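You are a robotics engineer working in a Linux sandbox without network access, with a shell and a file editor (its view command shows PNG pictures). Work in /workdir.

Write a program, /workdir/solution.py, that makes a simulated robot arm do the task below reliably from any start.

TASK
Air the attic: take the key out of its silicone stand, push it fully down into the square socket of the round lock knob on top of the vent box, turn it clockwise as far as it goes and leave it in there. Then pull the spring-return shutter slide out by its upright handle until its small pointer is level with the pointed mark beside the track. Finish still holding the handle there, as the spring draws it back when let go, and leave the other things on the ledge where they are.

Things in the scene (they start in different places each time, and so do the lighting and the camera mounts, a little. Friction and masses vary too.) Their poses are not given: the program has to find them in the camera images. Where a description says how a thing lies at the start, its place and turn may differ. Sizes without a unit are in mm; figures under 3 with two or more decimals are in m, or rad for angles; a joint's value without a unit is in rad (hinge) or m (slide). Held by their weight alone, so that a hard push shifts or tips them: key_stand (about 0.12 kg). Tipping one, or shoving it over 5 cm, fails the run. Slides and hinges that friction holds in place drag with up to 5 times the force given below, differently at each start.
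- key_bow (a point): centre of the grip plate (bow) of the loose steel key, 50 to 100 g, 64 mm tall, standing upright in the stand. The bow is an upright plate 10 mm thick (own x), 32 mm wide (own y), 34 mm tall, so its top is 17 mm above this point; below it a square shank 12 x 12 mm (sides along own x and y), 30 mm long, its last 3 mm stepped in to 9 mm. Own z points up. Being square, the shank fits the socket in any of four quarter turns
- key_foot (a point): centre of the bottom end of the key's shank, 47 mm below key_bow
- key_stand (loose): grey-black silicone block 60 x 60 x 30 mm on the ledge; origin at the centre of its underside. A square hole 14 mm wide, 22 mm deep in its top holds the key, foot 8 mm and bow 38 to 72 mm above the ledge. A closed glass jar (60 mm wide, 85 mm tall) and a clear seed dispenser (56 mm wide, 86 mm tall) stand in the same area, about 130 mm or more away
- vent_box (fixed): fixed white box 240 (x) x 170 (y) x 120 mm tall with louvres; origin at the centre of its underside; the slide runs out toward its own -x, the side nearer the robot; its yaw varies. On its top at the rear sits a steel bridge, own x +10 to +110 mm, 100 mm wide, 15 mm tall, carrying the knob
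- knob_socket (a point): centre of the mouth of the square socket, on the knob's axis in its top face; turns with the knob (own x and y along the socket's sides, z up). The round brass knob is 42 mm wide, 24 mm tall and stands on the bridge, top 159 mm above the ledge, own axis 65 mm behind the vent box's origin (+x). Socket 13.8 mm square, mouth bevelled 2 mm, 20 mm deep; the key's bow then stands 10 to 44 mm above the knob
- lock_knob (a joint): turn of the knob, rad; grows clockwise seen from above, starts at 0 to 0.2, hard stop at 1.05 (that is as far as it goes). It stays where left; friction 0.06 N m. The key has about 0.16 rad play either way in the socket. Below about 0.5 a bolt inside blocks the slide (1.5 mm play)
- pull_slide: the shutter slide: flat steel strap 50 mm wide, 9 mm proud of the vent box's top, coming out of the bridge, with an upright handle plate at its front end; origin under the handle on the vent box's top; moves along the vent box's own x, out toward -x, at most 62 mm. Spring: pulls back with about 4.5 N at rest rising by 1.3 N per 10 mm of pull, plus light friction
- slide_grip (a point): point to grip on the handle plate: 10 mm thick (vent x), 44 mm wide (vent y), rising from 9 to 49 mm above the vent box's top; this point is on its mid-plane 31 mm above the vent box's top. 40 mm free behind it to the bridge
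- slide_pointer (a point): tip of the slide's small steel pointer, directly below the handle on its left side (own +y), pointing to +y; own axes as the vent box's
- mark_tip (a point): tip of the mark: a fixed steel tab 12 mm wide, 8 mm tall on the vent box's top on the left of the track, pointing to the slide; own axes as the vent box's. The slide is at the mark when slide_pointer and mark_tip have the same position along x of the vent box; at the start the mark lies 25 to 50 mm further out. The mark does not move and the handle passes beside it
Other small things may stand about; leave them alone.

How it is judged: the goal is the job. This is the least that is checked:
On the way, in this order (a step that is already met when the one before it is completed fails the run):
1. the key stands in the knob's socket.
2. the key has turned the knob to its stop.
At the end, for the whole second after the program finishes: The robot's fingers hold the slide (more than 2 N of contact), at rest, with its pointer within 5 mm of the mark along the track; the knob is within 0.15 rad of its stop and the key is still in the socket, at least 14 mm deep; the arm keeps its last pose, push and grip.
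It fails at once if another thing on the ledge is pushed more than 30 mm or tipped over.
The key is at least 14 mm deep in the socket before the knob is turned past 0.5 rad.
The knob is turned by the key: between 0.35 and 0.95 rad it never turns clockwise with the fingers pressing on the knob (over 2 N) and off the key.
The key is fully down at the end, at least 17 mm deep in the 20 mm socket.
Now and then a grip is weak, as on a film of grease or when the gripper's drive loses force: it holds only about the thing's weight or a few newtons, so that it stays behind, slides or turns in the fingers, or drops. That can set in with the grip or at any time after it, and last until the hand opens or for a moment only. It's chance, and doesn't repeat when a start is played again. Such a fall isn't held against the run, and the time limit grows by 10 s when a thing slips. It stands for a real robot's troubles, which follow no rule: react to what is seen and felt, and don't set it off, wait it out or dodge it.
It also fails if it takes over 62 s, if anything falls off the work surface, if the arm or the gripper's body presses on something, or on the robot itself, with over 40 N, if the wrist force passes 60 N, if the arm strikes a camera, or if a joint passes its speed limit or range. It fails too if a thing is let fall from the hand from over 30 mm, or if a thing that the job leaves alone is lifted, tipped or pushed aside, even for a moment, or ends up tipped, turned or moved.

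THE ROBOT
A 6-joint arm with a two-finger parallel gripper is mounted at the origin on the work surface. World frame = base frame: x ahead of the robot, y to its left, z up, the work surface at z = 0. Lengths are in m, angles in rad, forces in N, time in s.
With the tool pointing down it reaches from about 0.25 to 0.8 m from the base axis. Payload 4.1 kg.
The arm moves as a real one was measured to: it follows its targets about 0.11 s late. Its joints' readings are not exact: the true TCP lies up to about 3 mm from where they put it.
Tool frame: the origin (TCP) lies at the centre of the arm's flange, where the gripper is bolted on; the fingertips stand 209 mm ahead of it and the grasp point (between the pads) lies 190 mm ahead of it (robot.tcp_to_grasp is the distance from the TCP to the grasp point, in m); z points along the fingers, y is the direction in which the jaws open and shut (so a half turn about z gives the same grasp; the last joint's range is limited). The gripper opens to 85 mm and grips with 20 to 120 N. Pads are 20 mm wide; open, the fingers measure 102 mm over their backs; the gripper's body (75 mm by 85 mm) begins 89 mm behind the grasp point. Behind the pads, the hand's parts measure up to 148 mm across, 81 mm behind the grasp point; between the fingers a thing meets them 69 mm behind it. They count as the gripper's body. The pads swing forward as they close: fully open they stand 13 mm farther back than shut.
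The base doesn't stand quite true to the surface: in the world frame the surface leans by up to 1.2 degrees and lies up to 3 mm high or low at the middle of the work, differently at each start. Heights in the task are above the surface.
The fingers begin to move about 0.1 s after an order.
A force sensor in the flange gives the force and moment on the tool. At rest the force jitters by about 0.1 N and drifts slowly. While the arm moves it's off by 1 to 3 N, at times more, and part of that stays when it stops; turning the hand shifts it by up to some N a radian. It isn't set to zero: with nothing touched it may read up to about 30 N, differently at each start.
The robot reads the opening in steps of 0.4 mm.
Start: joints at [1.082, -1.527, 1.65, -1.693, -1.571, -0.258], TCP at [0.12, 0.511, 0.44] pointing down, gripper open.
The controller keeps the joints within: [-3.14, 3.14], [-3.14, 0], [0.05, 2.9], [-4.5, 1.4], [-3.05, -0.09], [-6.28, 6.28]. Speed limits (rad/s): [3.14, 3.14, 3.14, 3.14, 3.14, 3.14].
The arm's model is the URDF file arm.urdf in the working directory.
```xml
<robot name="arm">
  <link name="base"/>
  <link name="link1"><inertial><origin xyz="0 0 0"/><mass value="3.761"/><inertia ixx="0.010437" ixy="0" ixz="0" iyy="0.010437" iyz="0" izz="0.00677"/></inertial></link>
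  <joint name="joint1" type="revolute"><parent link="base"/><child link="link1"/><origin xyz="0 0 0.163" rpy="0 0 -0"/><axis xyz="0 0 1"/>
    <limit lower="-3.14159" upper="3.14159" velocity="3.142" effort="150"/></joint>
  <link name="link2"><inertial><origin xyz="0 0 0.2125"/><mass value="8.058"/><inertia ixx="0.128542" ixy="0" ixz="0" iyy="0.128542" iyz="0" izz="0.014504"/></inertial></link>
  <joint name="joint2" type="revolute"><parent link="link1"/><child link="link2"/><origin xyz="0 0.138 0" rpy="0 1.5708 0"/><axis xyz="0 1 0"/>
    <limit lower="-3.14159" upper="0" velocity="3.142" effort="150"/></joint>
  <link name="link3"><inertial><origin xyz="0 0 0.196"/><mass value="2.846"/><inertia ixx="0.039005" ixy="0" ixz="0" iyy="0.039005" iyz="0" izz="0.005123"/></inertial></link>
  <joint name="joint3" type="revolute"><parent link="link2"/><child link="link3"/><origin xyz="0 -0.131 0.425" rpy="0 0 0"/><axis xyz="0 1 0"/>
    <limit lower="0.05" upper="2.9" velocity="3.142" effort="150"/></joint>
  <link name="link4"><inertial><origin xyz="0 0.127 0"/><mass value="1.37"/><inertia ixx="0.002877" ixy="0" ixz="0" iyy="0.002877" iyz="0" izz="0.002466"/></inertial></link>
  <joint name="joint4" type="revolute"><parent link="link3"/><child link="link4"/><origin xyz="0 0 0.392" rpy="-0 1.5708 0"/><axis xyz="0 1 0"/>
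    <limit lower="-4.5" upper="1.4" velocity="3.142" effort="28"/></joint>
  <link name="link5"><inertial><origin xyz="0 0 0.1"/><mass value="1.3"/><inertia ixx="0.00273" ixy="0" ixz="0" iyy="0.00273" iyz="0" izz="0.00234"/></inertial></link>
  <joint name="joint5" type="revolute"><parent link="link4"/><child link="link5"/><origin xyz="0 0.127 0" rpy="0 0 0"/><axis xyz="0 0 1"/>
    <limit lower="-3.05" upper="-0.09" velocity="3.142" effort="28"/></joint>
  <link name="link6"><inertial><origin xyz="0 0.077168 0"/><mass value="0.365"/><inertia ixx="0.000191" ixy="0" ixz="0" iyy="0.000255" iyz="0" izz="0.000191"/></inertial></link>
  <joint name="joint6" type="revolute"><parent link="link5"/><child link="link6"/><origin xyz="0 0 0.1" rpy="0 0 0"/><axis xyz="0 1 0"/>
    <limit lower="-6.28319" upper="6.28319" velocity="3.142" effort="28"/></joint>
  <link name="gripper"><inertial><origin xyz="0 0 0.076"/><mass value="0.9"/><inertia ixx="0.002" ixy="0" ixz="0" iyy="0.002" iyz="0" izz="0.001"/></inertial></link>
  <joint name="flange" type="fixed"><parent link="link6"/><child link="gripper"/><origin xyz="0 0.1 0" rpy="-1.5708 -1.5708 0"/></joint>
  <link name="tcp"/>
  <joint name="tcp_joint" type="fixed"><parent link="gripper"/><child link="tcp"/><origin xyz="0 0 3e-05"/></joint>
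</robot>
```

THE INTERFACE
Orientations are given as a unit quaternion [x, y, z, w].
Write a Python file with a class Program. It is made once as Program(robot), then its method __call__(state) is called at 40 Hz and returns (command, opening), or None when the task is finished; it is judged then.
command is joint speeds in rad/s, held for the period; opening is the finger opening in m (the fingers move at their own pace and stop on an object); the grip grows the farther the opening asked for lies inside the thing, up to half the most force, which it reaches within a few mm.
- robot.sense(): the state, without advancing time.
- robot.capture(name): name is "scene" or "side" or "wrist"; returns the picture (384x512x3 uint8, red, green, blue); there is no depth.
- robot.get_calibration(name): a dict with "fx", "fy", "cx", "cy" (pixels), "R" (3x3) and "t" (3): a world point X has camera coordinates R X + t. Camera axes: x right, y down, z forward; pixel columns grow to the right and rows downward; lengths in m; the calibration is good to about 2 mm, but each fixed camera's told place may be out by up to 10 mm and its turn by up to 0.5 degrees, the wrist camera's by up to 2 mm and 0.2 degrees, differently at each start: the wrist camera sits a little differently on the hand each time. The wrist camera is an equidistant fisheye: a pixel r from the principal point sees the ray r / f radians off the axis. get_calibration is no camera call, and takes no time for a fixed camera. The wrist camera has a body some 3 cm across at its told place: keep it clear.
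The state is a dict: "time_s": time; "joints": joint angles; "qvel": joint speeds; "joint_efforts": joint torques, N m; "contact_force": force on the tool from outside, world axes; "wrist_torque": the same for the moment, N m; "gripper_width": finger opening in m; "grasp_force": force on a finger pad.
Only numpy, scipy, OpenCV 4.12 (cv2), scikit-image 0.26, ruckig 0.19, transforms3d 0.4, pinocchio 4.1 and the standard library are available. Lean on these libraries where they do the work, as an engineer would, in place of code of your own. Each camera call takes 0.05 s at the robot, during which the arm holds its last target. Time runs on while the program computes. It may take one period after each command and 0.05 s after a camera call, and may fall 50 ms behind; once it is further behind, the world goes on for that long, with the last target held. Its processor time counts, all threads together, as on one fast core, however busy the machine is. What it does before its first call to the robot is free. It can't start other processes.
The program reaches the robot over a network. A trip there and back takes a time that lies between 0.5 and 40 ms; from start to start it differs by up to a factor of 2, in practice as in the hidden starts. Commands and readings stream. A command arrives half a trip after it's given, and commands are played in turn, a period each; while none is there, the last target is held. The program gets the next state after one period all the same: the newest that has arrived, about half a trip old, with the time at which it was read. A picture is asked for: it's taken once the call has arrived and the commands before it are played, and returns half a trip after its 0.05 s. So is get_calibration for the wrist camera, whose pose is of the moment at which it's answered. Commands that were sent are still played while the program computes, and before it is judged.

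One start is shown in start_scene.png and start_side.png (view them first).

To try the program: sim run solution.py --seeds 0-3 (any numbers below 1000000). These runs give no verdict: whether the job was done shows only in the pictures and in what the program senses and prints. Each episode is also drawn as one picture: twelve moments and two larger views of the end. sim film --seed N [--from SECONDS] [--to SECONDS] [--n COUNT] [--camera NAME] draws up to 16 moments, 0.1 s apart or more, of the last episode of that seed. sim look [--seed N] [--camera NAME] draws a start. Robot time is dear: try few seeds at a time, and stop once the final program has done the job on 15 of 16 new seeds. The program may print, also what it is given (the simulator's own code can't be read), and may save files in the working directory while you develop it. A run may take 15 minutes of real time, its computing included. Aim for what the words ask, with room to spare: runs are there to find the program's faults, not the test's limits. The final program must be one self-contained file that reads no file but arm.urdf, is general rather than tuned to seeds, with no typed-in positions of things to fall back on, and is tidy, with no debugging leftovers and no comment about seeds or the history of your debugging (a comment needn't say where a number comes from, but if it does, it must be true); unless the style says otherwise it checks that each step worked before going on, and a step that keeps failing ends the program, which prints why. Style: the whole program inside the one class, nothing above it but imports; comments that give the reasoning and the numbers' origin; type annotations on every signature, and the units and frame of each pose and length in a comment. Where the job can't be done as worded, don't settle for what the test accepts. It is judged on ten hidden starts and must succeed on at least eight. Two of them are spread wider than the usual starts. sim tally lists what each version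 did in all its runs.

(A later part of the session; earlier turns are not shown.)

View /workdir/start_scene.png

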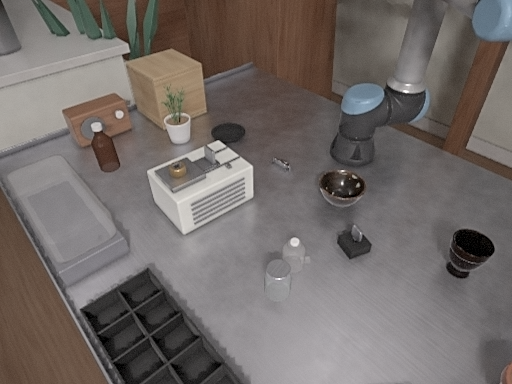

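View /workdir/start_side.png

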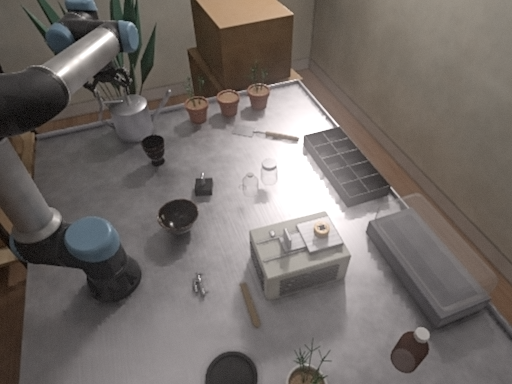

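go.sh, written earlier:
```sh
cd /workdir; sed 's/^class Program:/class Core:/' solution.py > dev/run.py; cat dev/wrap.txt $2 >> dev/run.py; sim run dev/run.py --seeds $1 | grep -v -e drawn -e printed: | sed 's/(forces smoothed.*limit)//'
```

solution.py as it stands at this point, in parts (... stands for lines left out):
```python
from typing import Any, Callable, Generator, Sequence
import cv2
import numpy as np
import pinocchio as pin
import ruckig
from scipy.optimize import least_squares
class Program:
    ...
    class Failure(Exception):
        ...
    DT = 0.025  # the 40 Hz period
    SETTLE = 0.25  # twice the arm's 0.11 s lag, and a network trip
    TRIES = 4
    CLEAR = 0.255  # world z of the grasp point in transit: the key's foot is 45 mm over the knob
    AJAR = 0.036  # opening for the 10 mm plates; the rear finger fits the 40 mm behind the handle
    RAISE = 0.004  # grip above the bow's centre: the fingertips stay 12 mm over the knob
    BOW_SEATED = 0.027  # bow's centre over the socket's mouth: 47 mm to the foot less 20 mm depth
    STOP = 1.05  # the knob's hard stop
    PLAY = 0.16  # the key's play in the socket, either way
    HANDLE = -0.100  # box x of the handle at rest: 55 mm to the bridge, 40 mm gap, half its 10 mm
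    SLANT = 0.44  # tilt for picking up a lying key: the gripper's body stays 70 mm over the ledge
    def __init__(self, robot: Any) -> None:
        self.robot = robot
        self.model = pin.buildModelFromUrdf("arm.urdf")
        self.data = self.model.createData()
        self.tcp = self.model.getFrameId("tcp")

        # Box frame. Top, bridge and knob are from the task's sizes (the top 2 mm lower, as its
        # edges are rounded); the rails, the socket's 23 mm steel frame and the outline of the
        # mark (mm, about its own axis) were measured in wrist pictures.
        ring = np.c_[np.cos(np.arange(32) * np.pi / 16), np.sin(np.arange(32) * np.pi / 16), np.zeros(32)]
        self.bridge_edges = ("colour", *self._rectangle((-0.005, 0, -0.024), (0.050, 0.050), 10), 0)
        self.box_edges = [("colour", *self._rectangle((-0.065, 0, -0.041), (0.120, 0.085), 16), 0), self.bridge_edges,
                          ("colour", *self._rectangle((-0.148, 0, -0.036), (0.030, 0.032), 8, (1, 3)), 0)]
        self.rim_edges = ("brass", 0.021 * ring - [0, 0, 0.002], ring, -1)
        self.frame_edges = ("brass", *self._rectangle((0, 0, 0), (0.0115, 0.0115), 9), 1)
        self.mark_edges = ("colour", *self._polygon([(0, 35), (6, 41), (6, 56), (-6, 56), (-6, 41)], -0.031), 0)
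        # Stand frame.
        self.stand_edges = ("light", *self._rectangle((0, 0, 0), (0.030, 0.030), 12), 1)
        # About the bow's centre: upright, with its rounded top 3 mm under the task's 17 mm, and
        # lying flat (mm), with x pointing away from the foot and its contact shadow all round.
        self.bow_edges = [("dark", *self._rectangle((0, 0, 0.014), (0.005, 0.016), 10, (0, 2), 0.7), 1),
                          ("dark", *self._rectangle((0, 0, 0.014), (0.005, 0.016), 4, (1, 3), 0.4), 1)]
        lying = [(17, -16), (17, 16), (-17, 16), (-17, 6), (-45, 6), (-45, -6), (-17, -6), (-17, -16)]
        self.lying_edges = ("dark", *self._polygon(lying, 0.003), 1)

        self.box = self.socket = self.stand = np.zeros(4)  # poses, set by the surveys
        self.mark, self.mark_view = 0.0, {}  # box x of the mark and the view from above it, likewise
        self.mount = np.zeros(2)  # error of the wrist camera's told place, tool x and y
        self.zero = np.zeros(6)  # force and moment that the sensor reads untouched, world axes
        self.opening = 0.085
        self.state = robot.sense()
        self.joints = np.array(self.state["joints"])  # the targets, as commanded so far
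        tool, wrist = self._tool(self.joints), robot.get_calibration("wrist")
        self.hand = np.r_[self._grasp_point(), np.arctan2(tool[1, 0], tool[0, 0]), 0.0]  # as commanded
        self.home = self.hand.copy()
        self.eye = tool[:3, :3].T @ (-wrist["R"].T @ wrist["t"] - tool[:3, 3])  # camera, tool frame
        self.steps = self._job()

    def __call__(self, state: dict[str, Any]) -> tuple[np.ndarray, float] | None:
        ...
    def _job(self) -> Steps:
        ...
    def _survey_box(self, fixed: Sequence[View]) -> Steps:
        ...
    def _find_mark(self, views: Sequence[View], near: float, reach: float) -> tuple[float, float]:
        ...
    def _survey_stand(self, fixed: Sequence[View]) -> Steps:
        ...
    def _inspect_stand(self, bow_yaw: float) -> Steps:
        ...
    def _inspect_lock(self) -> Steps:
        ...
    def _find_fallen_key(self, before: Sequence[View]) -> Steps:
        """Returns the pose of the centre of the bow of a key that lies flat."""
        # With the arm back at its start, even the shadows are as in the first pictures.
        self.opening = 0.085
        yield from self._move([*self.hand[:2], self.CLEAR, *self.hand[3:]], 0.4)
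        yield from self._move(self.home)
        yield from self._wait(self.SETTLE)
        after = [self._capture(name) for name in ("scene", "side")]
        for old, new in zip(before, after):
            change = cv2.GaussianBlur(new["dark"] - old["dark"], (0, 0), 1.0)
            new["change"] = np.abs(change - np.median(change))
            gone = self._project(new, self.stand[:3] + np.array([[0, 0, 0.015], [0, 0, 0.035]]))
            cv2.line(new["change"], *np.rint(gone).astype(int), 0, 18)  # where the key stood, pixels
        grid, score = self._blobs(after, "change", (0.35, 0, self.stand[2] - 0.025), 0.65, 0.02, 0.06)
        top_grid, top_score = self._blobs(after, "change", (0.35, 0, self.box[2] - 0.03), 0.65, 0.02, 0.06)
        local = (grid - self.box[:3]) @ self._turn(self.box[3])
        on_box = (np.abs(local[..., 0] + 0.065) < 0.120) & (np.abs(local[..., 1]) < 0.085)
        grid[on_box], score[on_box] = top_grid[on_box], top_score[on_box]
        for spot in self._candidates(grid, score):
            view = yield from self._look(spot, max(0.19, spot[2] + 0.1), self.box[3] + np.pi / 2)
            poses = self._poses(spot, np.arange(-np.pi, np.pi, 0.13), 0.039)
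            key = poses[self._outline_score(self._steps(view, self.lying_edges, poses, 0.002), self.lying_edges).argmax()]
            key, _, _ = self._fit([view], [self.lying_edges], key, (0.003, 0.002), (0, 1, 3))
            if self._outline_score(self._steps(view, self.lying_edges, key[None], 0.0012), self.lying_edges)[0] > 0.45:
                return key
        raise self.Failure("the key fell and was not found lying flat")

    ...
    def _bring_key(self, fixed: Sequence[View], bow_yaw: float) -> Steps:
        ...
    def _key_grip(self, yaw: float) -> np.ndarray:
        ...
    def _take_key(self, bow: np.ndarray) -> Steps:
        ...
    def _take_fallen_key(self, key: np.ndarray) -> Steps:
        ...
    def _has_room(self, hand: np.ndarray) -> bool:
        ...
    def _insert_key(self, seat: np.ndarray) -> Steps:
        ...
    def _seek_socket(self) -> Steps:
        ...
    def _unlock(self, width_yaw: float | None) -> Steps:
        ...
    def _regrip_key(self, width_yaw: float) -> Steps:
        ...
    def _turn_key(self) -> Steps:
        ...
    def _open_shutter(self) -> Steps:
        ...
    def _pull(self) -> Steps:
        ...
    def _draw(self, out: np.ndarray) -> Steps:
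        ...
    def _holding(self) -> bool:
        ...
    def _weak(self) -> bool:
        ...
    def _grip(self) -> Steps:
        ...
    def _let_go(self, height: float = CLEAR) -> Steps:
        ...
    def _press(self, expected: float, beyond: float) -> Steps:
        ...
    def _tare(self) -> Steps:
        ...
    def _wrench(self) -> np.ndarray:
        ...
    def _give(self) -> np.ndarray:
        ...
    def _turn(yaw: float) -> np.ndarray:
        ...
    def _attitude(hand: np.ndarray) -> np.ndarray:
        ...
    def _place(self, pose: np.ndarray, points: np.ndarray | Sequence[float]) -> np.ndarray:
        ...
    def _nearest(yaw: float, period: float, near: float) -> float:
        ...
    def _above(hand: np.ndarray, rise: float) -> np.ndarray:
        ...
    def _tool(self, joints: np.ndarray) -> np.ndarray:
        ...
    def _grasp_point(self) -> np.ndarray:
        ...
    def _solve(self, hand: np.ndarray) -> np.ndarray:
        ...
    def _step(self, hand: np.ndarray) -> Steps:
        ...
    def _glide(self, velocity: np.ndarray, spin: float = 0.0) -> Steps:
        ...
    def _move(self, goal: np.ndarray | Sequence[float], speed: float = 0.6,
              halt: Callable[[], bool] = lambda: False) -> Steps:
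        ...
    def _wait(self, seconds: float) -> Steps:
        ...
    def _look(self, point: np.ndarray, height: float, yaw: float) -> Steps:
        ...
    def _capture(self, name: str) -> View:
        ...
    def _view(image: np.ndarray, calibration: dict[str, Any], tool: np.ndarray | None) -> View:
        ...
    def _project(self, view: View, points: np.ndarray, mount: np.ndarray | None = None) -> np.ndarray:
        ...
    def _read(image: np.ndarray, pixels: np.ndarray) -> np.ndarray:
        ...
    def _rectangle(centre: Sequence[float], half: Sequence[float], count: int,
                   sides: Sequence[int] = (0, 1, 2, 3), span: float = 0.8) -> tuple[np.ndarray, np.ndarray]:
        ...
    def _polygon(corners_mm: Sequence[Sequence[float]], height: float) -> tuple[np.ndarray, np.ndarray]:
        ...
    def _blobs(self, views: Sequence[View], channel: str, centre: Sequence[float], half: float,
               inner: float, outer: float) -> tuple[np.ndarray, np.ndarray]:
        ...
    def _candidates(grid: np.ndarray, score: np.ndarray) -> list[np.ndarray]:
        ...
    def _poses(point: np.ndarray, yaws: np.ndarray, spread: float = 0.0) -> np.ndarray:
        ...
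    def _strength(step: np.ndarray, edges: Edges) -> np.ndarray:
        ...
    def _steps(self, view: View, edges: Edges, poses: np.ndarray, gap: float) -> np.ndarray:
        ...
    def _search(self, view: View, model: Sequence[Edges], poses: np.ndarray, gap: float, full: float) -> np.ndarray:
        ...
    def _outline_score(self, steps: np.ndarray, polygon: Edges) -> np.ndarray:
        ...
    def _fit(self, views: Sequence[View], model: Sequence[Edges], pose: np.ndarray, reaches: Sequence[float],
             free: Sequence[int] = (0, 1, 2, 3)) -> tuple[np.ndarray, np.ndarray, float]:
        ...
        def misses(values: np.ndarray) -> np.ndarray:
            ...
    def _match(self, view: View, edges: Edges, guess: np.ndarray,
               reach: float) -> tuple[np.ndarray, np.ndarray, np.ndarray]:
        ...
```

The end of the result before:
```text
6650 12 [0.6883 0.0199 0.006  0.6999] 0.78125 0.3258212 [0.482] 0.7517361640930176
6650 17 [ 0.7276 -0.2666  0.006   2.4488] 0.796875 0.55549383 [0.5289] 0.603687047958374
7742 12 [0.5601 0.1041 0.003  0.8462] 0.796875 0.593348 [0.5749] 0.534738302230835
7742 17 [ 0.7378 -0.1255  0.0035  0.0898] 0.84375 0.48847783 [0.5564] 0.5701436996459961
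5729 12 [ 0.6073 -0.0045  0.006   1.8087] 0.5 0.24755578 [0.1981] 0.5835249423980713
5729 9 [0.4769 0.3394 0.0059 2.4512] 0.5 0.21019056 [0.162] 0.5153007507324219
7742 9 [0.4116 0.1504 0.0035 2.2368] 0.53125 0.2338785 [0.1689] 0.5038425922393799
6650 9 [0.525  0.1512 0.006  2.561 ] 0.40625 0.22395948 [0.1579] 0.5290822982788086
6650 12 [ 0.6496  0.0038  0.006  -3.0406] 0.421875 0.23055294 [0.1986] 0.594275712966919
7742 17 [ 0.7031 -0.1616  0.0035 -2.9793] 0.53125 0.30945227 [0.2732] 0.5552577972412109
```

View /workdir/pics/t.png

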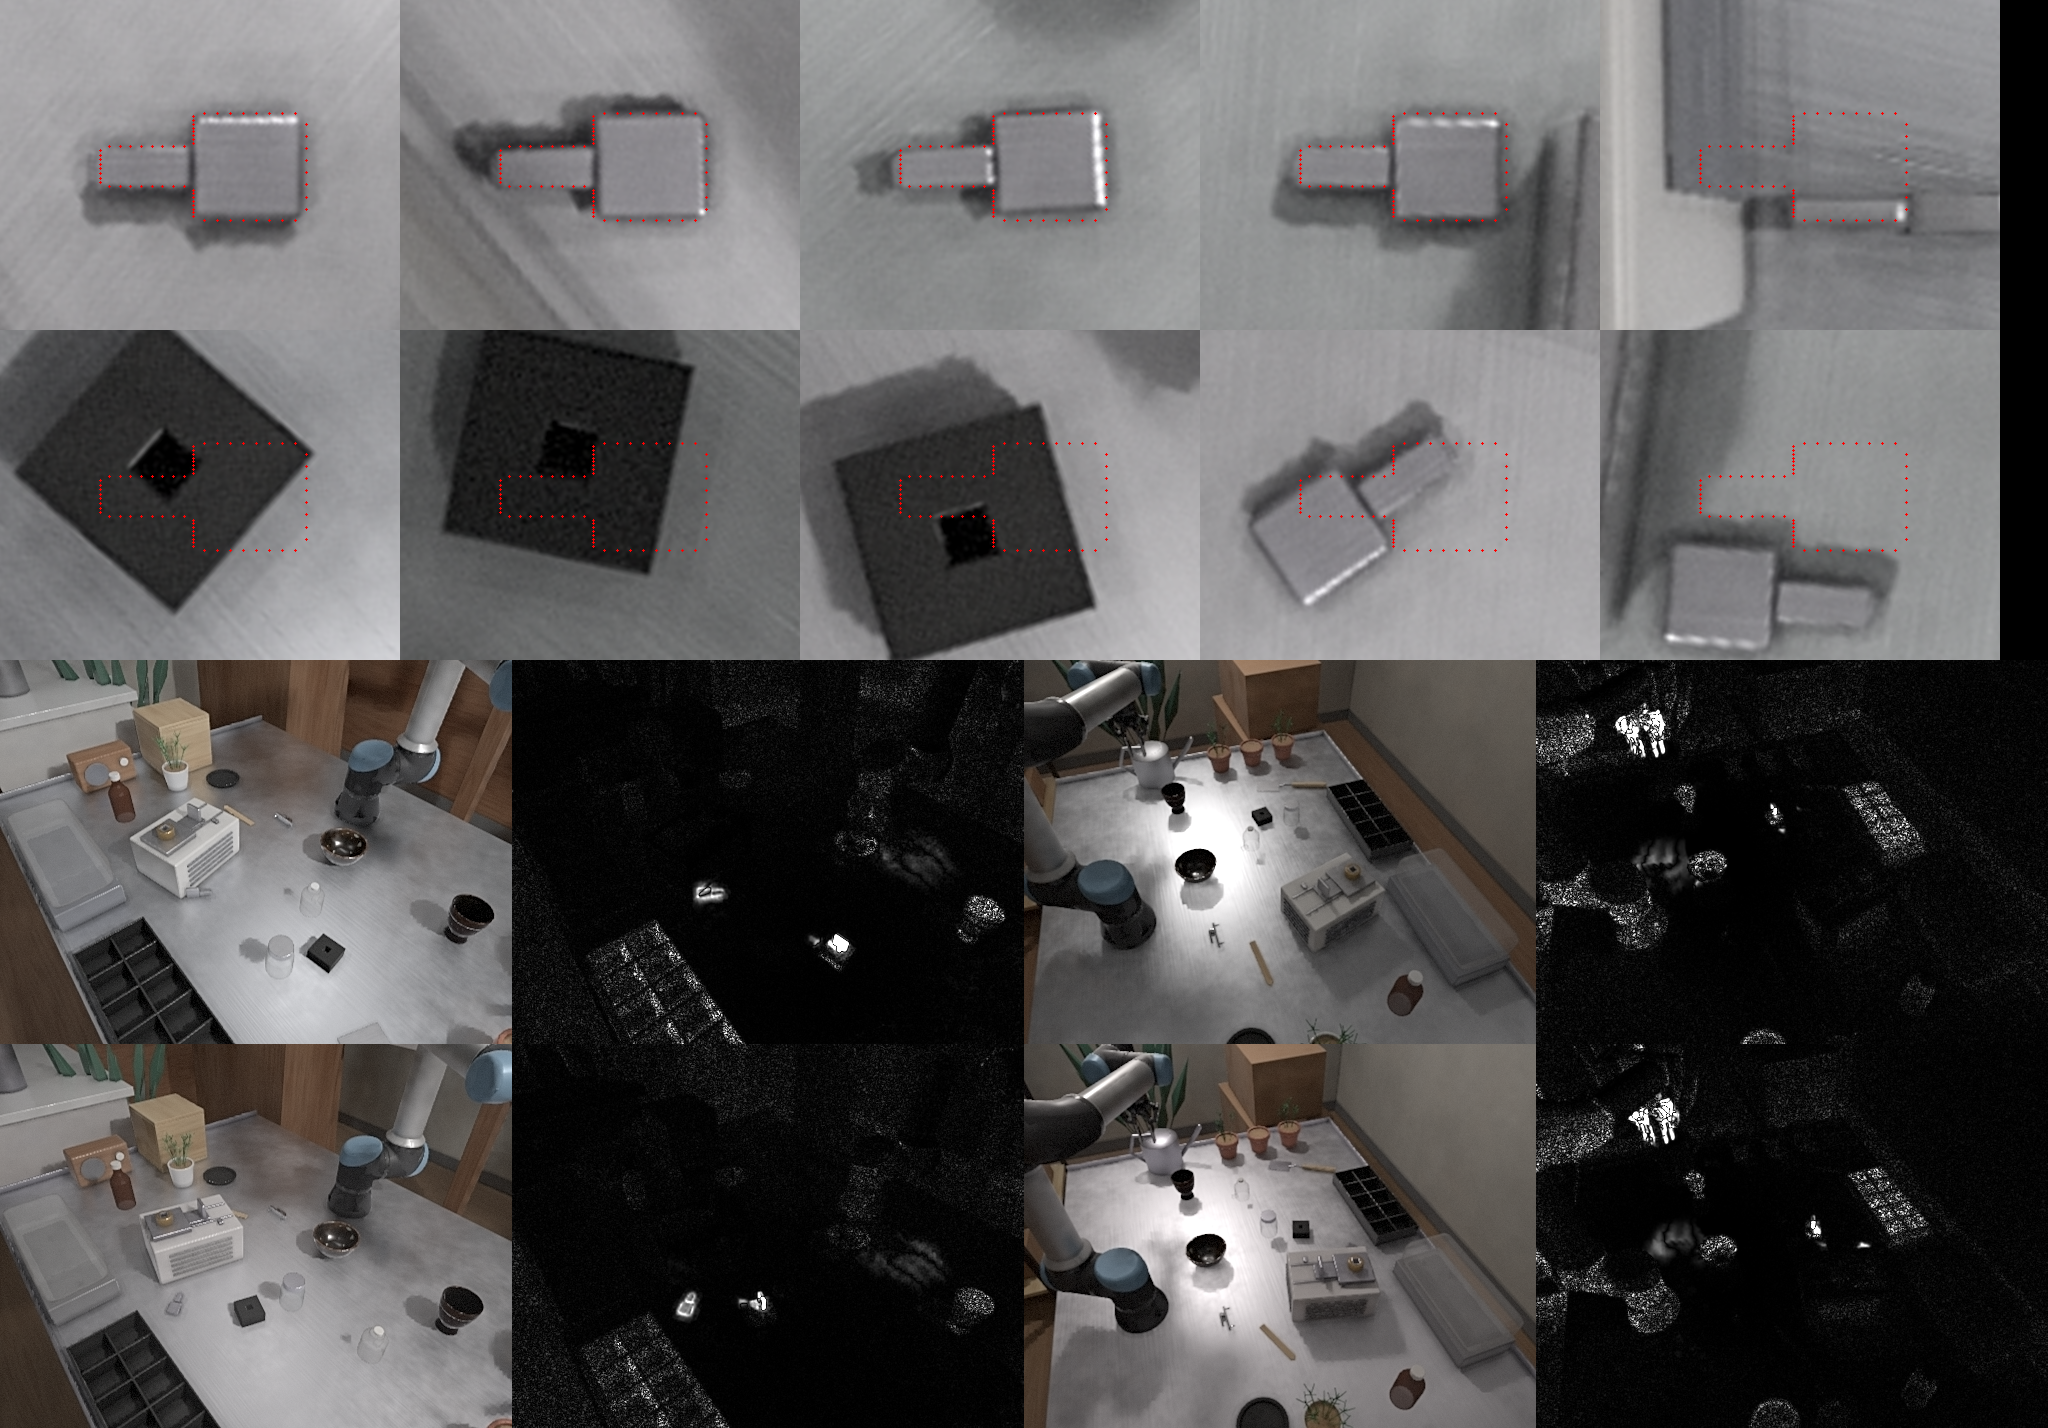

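```bash
cd /workdir; python3 - <<'E'
s=open('solution.py').read()
s=s.replace("[(17, -16), (17, 16), (-17, 16), (-17, 6), (-45, 6), (-45, -6), (-17, -6), (-17, -16)]","[(16, -15), (16, 15), (-16, 15), (-16, 6), (-45, 6), (-45, -6), (-16, -6), (-16, -15)]")
s=s.replace("""            if self._outline_score(self._steps(view, self.lying_edges, key[None], 0.0012), self.lying_edges)[0] > 0.45:
""","""            steps = self._steps(view, self.lying_edges, key[None], 0.0012)
            if self._outline_score(steps, self.lying_edges)[0] > 0.35:  # keys scored about 0.5, others under 0.3
""")
s=s.replace("""            key = poses[self._outline_score(self._steps(view, self.lying_edges, poses, 0.002), self.lying_edges).argmax()]
""","""            scores = self._outline_score(self._steps(view, self.lying_edges, poses, 0.002), self.lying_edges)
""").replace("self._fit([view], [self.lying_edges], key, (","self._fit([view], [self.lying_edges], poses[scores.argmax()], (")
open('solution.py','w').write(s)
E
sed -i 's/\*.3+.02/*.12+.005/' dev/drop.txt; bash dev/go.sh 25-28 dev/drop.txt
```

```text
seed 25: stopped at 19.93 s: the program stopped with an error, or used up its computing time (19.93 s, 0.16 s of it while the program computed)
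  peaks : {'wrist_N': 3.16, 'joint_speed': 0.76}
    Traceback (most recent call last):
      File "/workdir/dev/run.py", line 804, in __call__
        r=super().__call__(st)
      File "/workdir/dev/run.py", line 86, in __call__
        return next(self.steps), self.opening
               ~~~~^^^^^^^^^^^^
      File "/workdir/dev/run.py", line 98, in _job
        width_yaw = yield from self._bring_key(fixed, bow_yaw)
                    ^^^^^^^^^^^^^^^^^^^^^^^^^^^^^^^^^^^^^^^^^^
      File "/workdir/dev/run.py", line 258, in _bring_key
        key = yield from self._find_fallen_key(fixed)
              ^^^^^^^^^^^^^^^^^^^^^^^^^^^^^^^^^^^^^^^
      File "/workdir/dev/run.py", line 789, in _find_fallen_key
        r=yield from super()._find_fallen_key(b); s._note('fallen',r,s.notes[-1][1][3]); return r
          ^^^^^^^^^^^^^^^^^^^^^^^^^^^^^^^^^^^^^^
      File "/workdir/dev/run.py", line 233, in _find_fallen_key
        scores = self._outline_score(self._steps(view, self.lying_edges, poses, 0.002), self.lying_edges)
                                     ~~~~~~~~~~~^^^^^^^^^^^^^^^^^^^^^^^^^^^^^^^^^^^^^^
      File "/workdir/dev/run.py", line 703, in _steps
        values.append(self._read(view[channel], self._project(view, world)))
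                      ~~~~~~~~~~^^^^^^^^^^^^^^^^^^^^^^^^^^^^^^^^^^^^^^^^^^^
      File "/workdir/dev/run.py", line 632, in _read
        return cv2.remap(image, pixels.astype(np.float32), None, cv2.INTER_LINEAR, borderMode=cv2.BORDER_REPLICATE)
               ~~~~~~~~~^^^^^^^^^^^^^^^^^^^^^^^^^^^^^^^^^^^^^^^^^^^^^^^^^^^^^^^^^^^^^^^^^^^^^^^^^^^^^^^^^^^^^^^^^^^
    cv2.error: OpenCV(4.12.0) /io/opencv/modules/imgproc/src/imgwarp.cpp:1713: error: (-215:Assertion failed) dst.cols < SHRT_MAX && dst.rows < SHRT_MAX && src.cols < SHRT_MAX && src.rows < SHRT_MAX in function 'remap'
    
    5.9 mark 50.2 1.58
    8.2 bow [0.4166 0.1226 0.0531 0.4591] box [ 0.5754 -0.1068  0.156  -0.0677] [0.76, 0.75, 0.88, 0.99, 0.97, 1.0, 1.0, 0.96]
    DROP 0.11170605729733842
    11.8 WEAK 0.012 0.0 [0.4696 0.0461 0.255  1.7965 0.    ]
    13.5 lock None 0.18
    15.3 bow None box [ 0.5754 -0.1068  0.156  -0.0677] [0.76, 0.75, 0.88, 0.99, 0.97, 1.0, 1.0, 0.96, 1.0, 0.64]
    The key has fallen; picking it up.
seed 26: stopped at 20.96 s: the program stopped with an error, or used up its computing time (20.96 s, 0.26 s of it while the program computed)
  peaks : {'wrist_N': 3.33, 'joint_speed': 0.75}
    Traceback (most recent call last):
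      File "/workdir/dev/run.py", line 804, in __call__
        r=super().__call__(st)
      File "/workdir/dev/run.py", line 86, in __call__
        return next(self.steps), self.opening
               ~~~~^^^^^^^^^^^^
      File "/workdir/dev/run.py", line 98, in _job
        width_yaw = yield from self._bring_key(fixed, bow_yaw)
                    ^^^^^^^^^^^^^^^^^^^^^^^^^^^^^^^^^^^^^^^^^^
      File "/workdir/dev/run.py", line 258, in _bring_key
        key = yield from self._find_fallen_key(fixed)
              ^^^^^^^^^^^^^^^^^^^^^^^^^^^^^^^^^^^^^^^
      File "/workdir/dev/run.py", line 789, in _find_fallen_key
        r=yield from super()._find_fallen_key(b); s._note('fallen',r,s.notes[-1][1][3]); return r
          ^^^^^^^^^^^^^^^^^^^^^^^^^^^^^^^^^^^^^^
      File "/workdir/dev/run.py", line 233, in _find_fallen_key
        scores = self._outline_score(self._steps(view, self.lying_edges, poses, 0.002), self.lying_edges)
                                     ~~~~~~~~~~~^^^^^^^^^^^^^^^^^^^^^^^^^^^^^^^^^^^^^^
      File "/workdir/dev/run.py", line 703, in _steps
        values.append(self._read(view[channel], self._project(view, world)))
                      ~~~~~~~~~~^^^^^^^^^^^^^^^^^^^^^^^^^^^^^^^^^^^^^^^^^^^
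      File "/workdir/dev/run.py", line 632, in _read
        return cv2.remap(image, pixels.astype(np.float32), None, cv2.INTER_LINEAR, borderMode=cv2.BORDER_REPLICATE)
               ~~~~~~~~~^^^^^^^^^^^^^^^^^^^^^^^^^^^^^^^^^^^^^^^^^^^^^^^^^^^^^^^^^^^^^^^^^^^^^^^^^^^^^^^^^^^^^^^^^^^
    cv2.error: OpenCV(4.12.0) /io/opencv/modules/imgproc/src/imgwarp.cpp:1713: error: (-215:Assertion failed) dst.cols < SHRT_MAX && dst.rows < SHRT_MAX && src.cols < SHRT_MAX && src.rows < SHRT_MAX in function 'remap'
    
    6.1 mark 29.5 2.07
    8.8 bow [0.3645 0.4149 0.0483 0.1383] box [ 0.6302 -0.1392  0.1559  0.1385] [0.82, 0.84, 0.88, 0.99, 0.91, 1.0, 1.0, 1.0]
    DROP 0.03330395398240463
    12.4 WEAK 0.012 0.0 [0.3954 0.3506 0.255  1.7021 0.    ]
    14.7 lock None 0.04
    17.0 bow None box [ 0.6302 -0.1392  0.1559  0.1385] [0.82, 0.84, 0.88, 0.99, 0.91, 1.0, 1.0, 1.0, 1.0, 0.64]
    The key has fallen; picking it up.
seed 27: stopped at 20.36 s: the program stopped with an error, or used up its computing time (20.36 s, 0.14 s of it while the program computed)
  peaks : {'wrist_N': 3.45, 'joint_speed': 0.67}
    Traceback (most recent call last):
      File "/workdir/dev/run.py", line 804, in __call__
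        r=super().__call__(st)
      File "/workdir/dev/run.py", line 86, in __call__
        return next(self.steps), self.opening
               ~~~~^^^^^^^^^^^^
      File "/workdir/dev/run.py", line 98, in _job
        width_yaw = yield from self._bring_key(fixed, bow_yaw)
                    ^^^^^^^^^^^^^^^^^^^^^^^^^^^^^^^^^^^^^^^^^^
      File "/workdir/dev/run.py", line 258, in _bring_key
        key = yield from self._find_fallen_key(fixed)
              ^^^^^^^^^^^^^^^^^^^^^^^^^^^^^^^^^^^^^^^
      File "/workdir/dev/run.py", line 789, in _find_fallen_key
        r=yield from super()._find_fallen_key(b); s._note('fallen',r,s.notes[-1][1][3]); return r
          ^^^^^^^^^^^^^^^^^^^^^^^^^^^^^^^^^^^^^^
      File "/workdir/dev/run.py", line 233, in _find_fallen_key
        scores = self._outline_score(self._steps(view, self.lying_edges, poses, 0.002), self.lying_edges)
                                     ~~~~~~~~~~~^^^^^^^^^^^^^^^^^^^^^^^^^^^^^^^^^^^^^^
      File "/workdir/dev/run.py", line 703, in _steps
        values.append(self._read(view[channel], self._project(view, world)))
                      ~~~~~~~~~~^^^^^^^^^^^^^^^^^^^^^^^^^^^^^^^^^^^^^^^^^^^
      File "/workdir/dev/run.py", line 632, in _read
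        return cv2.remap(image, pixels.astype(np.float32), None, cv2.INTER_LINEAR, borderMode=cv2.BORDER_REPLICATE)
               ~~~~~~~~~^^^^^^^^^^^^^^^^^^^^^^^^^^^^^^^^^^^^^^^^^^^^^^^^^^^^^^^^^^^^^^^^^^^^^^^^^^^^^^^^^^^^^^^^^^^
    cv2.error: OpenCV(4.12.0) /io/opencv/modules/imgproc/src/imgwarp.cpp:1713: error: (-215:Assertion failed) dst.cols < SHRT_MAX && dst.rows < SHRT_MAX && src.cols < SHRT_MAX && src.rows < SHRT_MAX in function 'remap'
    
    6.0 mark 26.5 1.7
    8.5 bow [0.4608 0.2853 0.0553 2.4104] box [ 0.5372 -0.1248  0.1571 -0.0903] [0.74, 0.84, 0.88, 0.96, 0.96, 1.0, 1.0, 0.96]
    DROP 0.04595583505437376
    12.1 WEAK 0.012 1.8394 [0.4728 0.221  0.255  0.9305 0.    ]
    14.2 lock None 0.04
    16.2 bow None box [ 0.5372 -0.1248  0.1571 -0.0903] [0.74, 0.84, 0.88, 0.96, 0.96, 1.0, 1.0, 0.96, 1.0, 0.64]
    The key has fallen; picking it up.
seed 28: stopped at 20.67 s: the program stopped with an error, or used up its computing time (20.67 s, 0.16 s of it while the program computed)
  peaks : {'wrist_N': 3.22, 'joint_speed': 0.76}
    Traceback (most recent call last):
      File "/workdir/dev/run.py", line 804, in __call__
        r=super().__call__(st)
      File "/workdir/dev/run.py", line 86, in __call__
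        return next(self.steps), self.opening
               ~~~~^^^^^^^^^^^^
      File "/workdir/dev/run.py", line 98, in _job
        width_yaw = yield from self._bring_key(fixed, bow_yaw)
                    ^^^^^^^^^^^^^^^^^^^^^^^^^^^^^^^^^^^^^^^^^^
      File "/workdir/dev/run.py", line 258, in _bring_key
        key = yield from self._find_fallen_key(fixed)
              ^^^^^^^^^^^^^^^^^^^^^^^^^^^^^^^^^^^^^^^
      File "/workdir/dev/run.py", line 789, in _find_fallen_key
        r=yield from super()._find_fallen_key(b); s._note('fallen',r,s.notes[-1][1][3]); return r
          ^^^^^^^^^^^^^^^^^^^^^^^^^^^^^^^^^^^^^^
      File "/workdir/dev/run.py", line 233, in _find_fallen_key
        scores = self._outline_score(self._steps(view, self.lying_edges, poses, 0.002), self.lying_edges)
                                     ~~~~~~~~~~~^^^^^^^^^^^^^^^^^^^^^^^^^^^^^^^^^^^^^^
      File "/workdir/dev/run.py", line 703, in _steps
        values.append(self._read(view[channel], self._project(view, world)))
                      ~~~~~~~~~~^^^^^^^^^^^^^^^^^^^^^^^^^^^^^^^^^^^^^^^^^^^
      File "/workdir/dev/run.py", line 632, in _read
        return cv2.remap(image, pixels.astype(np.float32), None, cv2.INTER_LINEAR, borderMode=cv2.BORDER_REPLICATE)
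               ~~~~~~~~~^^^^^^^^^^^^^^^^^^^^^^^^^^^^^^^^^^^^^^^^^^^^^^^^^^^^^^^^^^^^^^^^^^^^^^^^^^^^^^^^^^^^^^^^^^^
    cv2.error: OpenCV(4.12.0) /io/opencv/modules/imgproc/src/imgwarp.cpp:1713: error: (-215:Assertion failed) dst.cols < SHRT_MAX && dst.rows < SHRT_MAX && src.cols < SHRT_MAX && src.rows < SHRT_MAX in function 'remap'
    
    6.1 mark 34.6 1.61
    8.5 bow [0.5525 0.1243 0.0536 0.319 ] box [ 0.5563 -0.228   0.1599  0.1614] [0.75, 0.88, 0.83, 0.92, 0.9, 1.0, 1.0, 0.96]
    DROP 0.12193306834379128
    12.1 WEAK 0.012 2.2264 [0.5536 0.0199 0.255  1.7837 0.    ]
    14.0 lock None 0.18
    16.0 bow None box [ 0.5563 -0.228   0.1599  0.1614] [0.75, 0.88, 0.83, 0.92, 0.9, 1.0, 1.0, 0.96, 1.0, 0.54]
    The key has fallen; picking it up.
4 run
```

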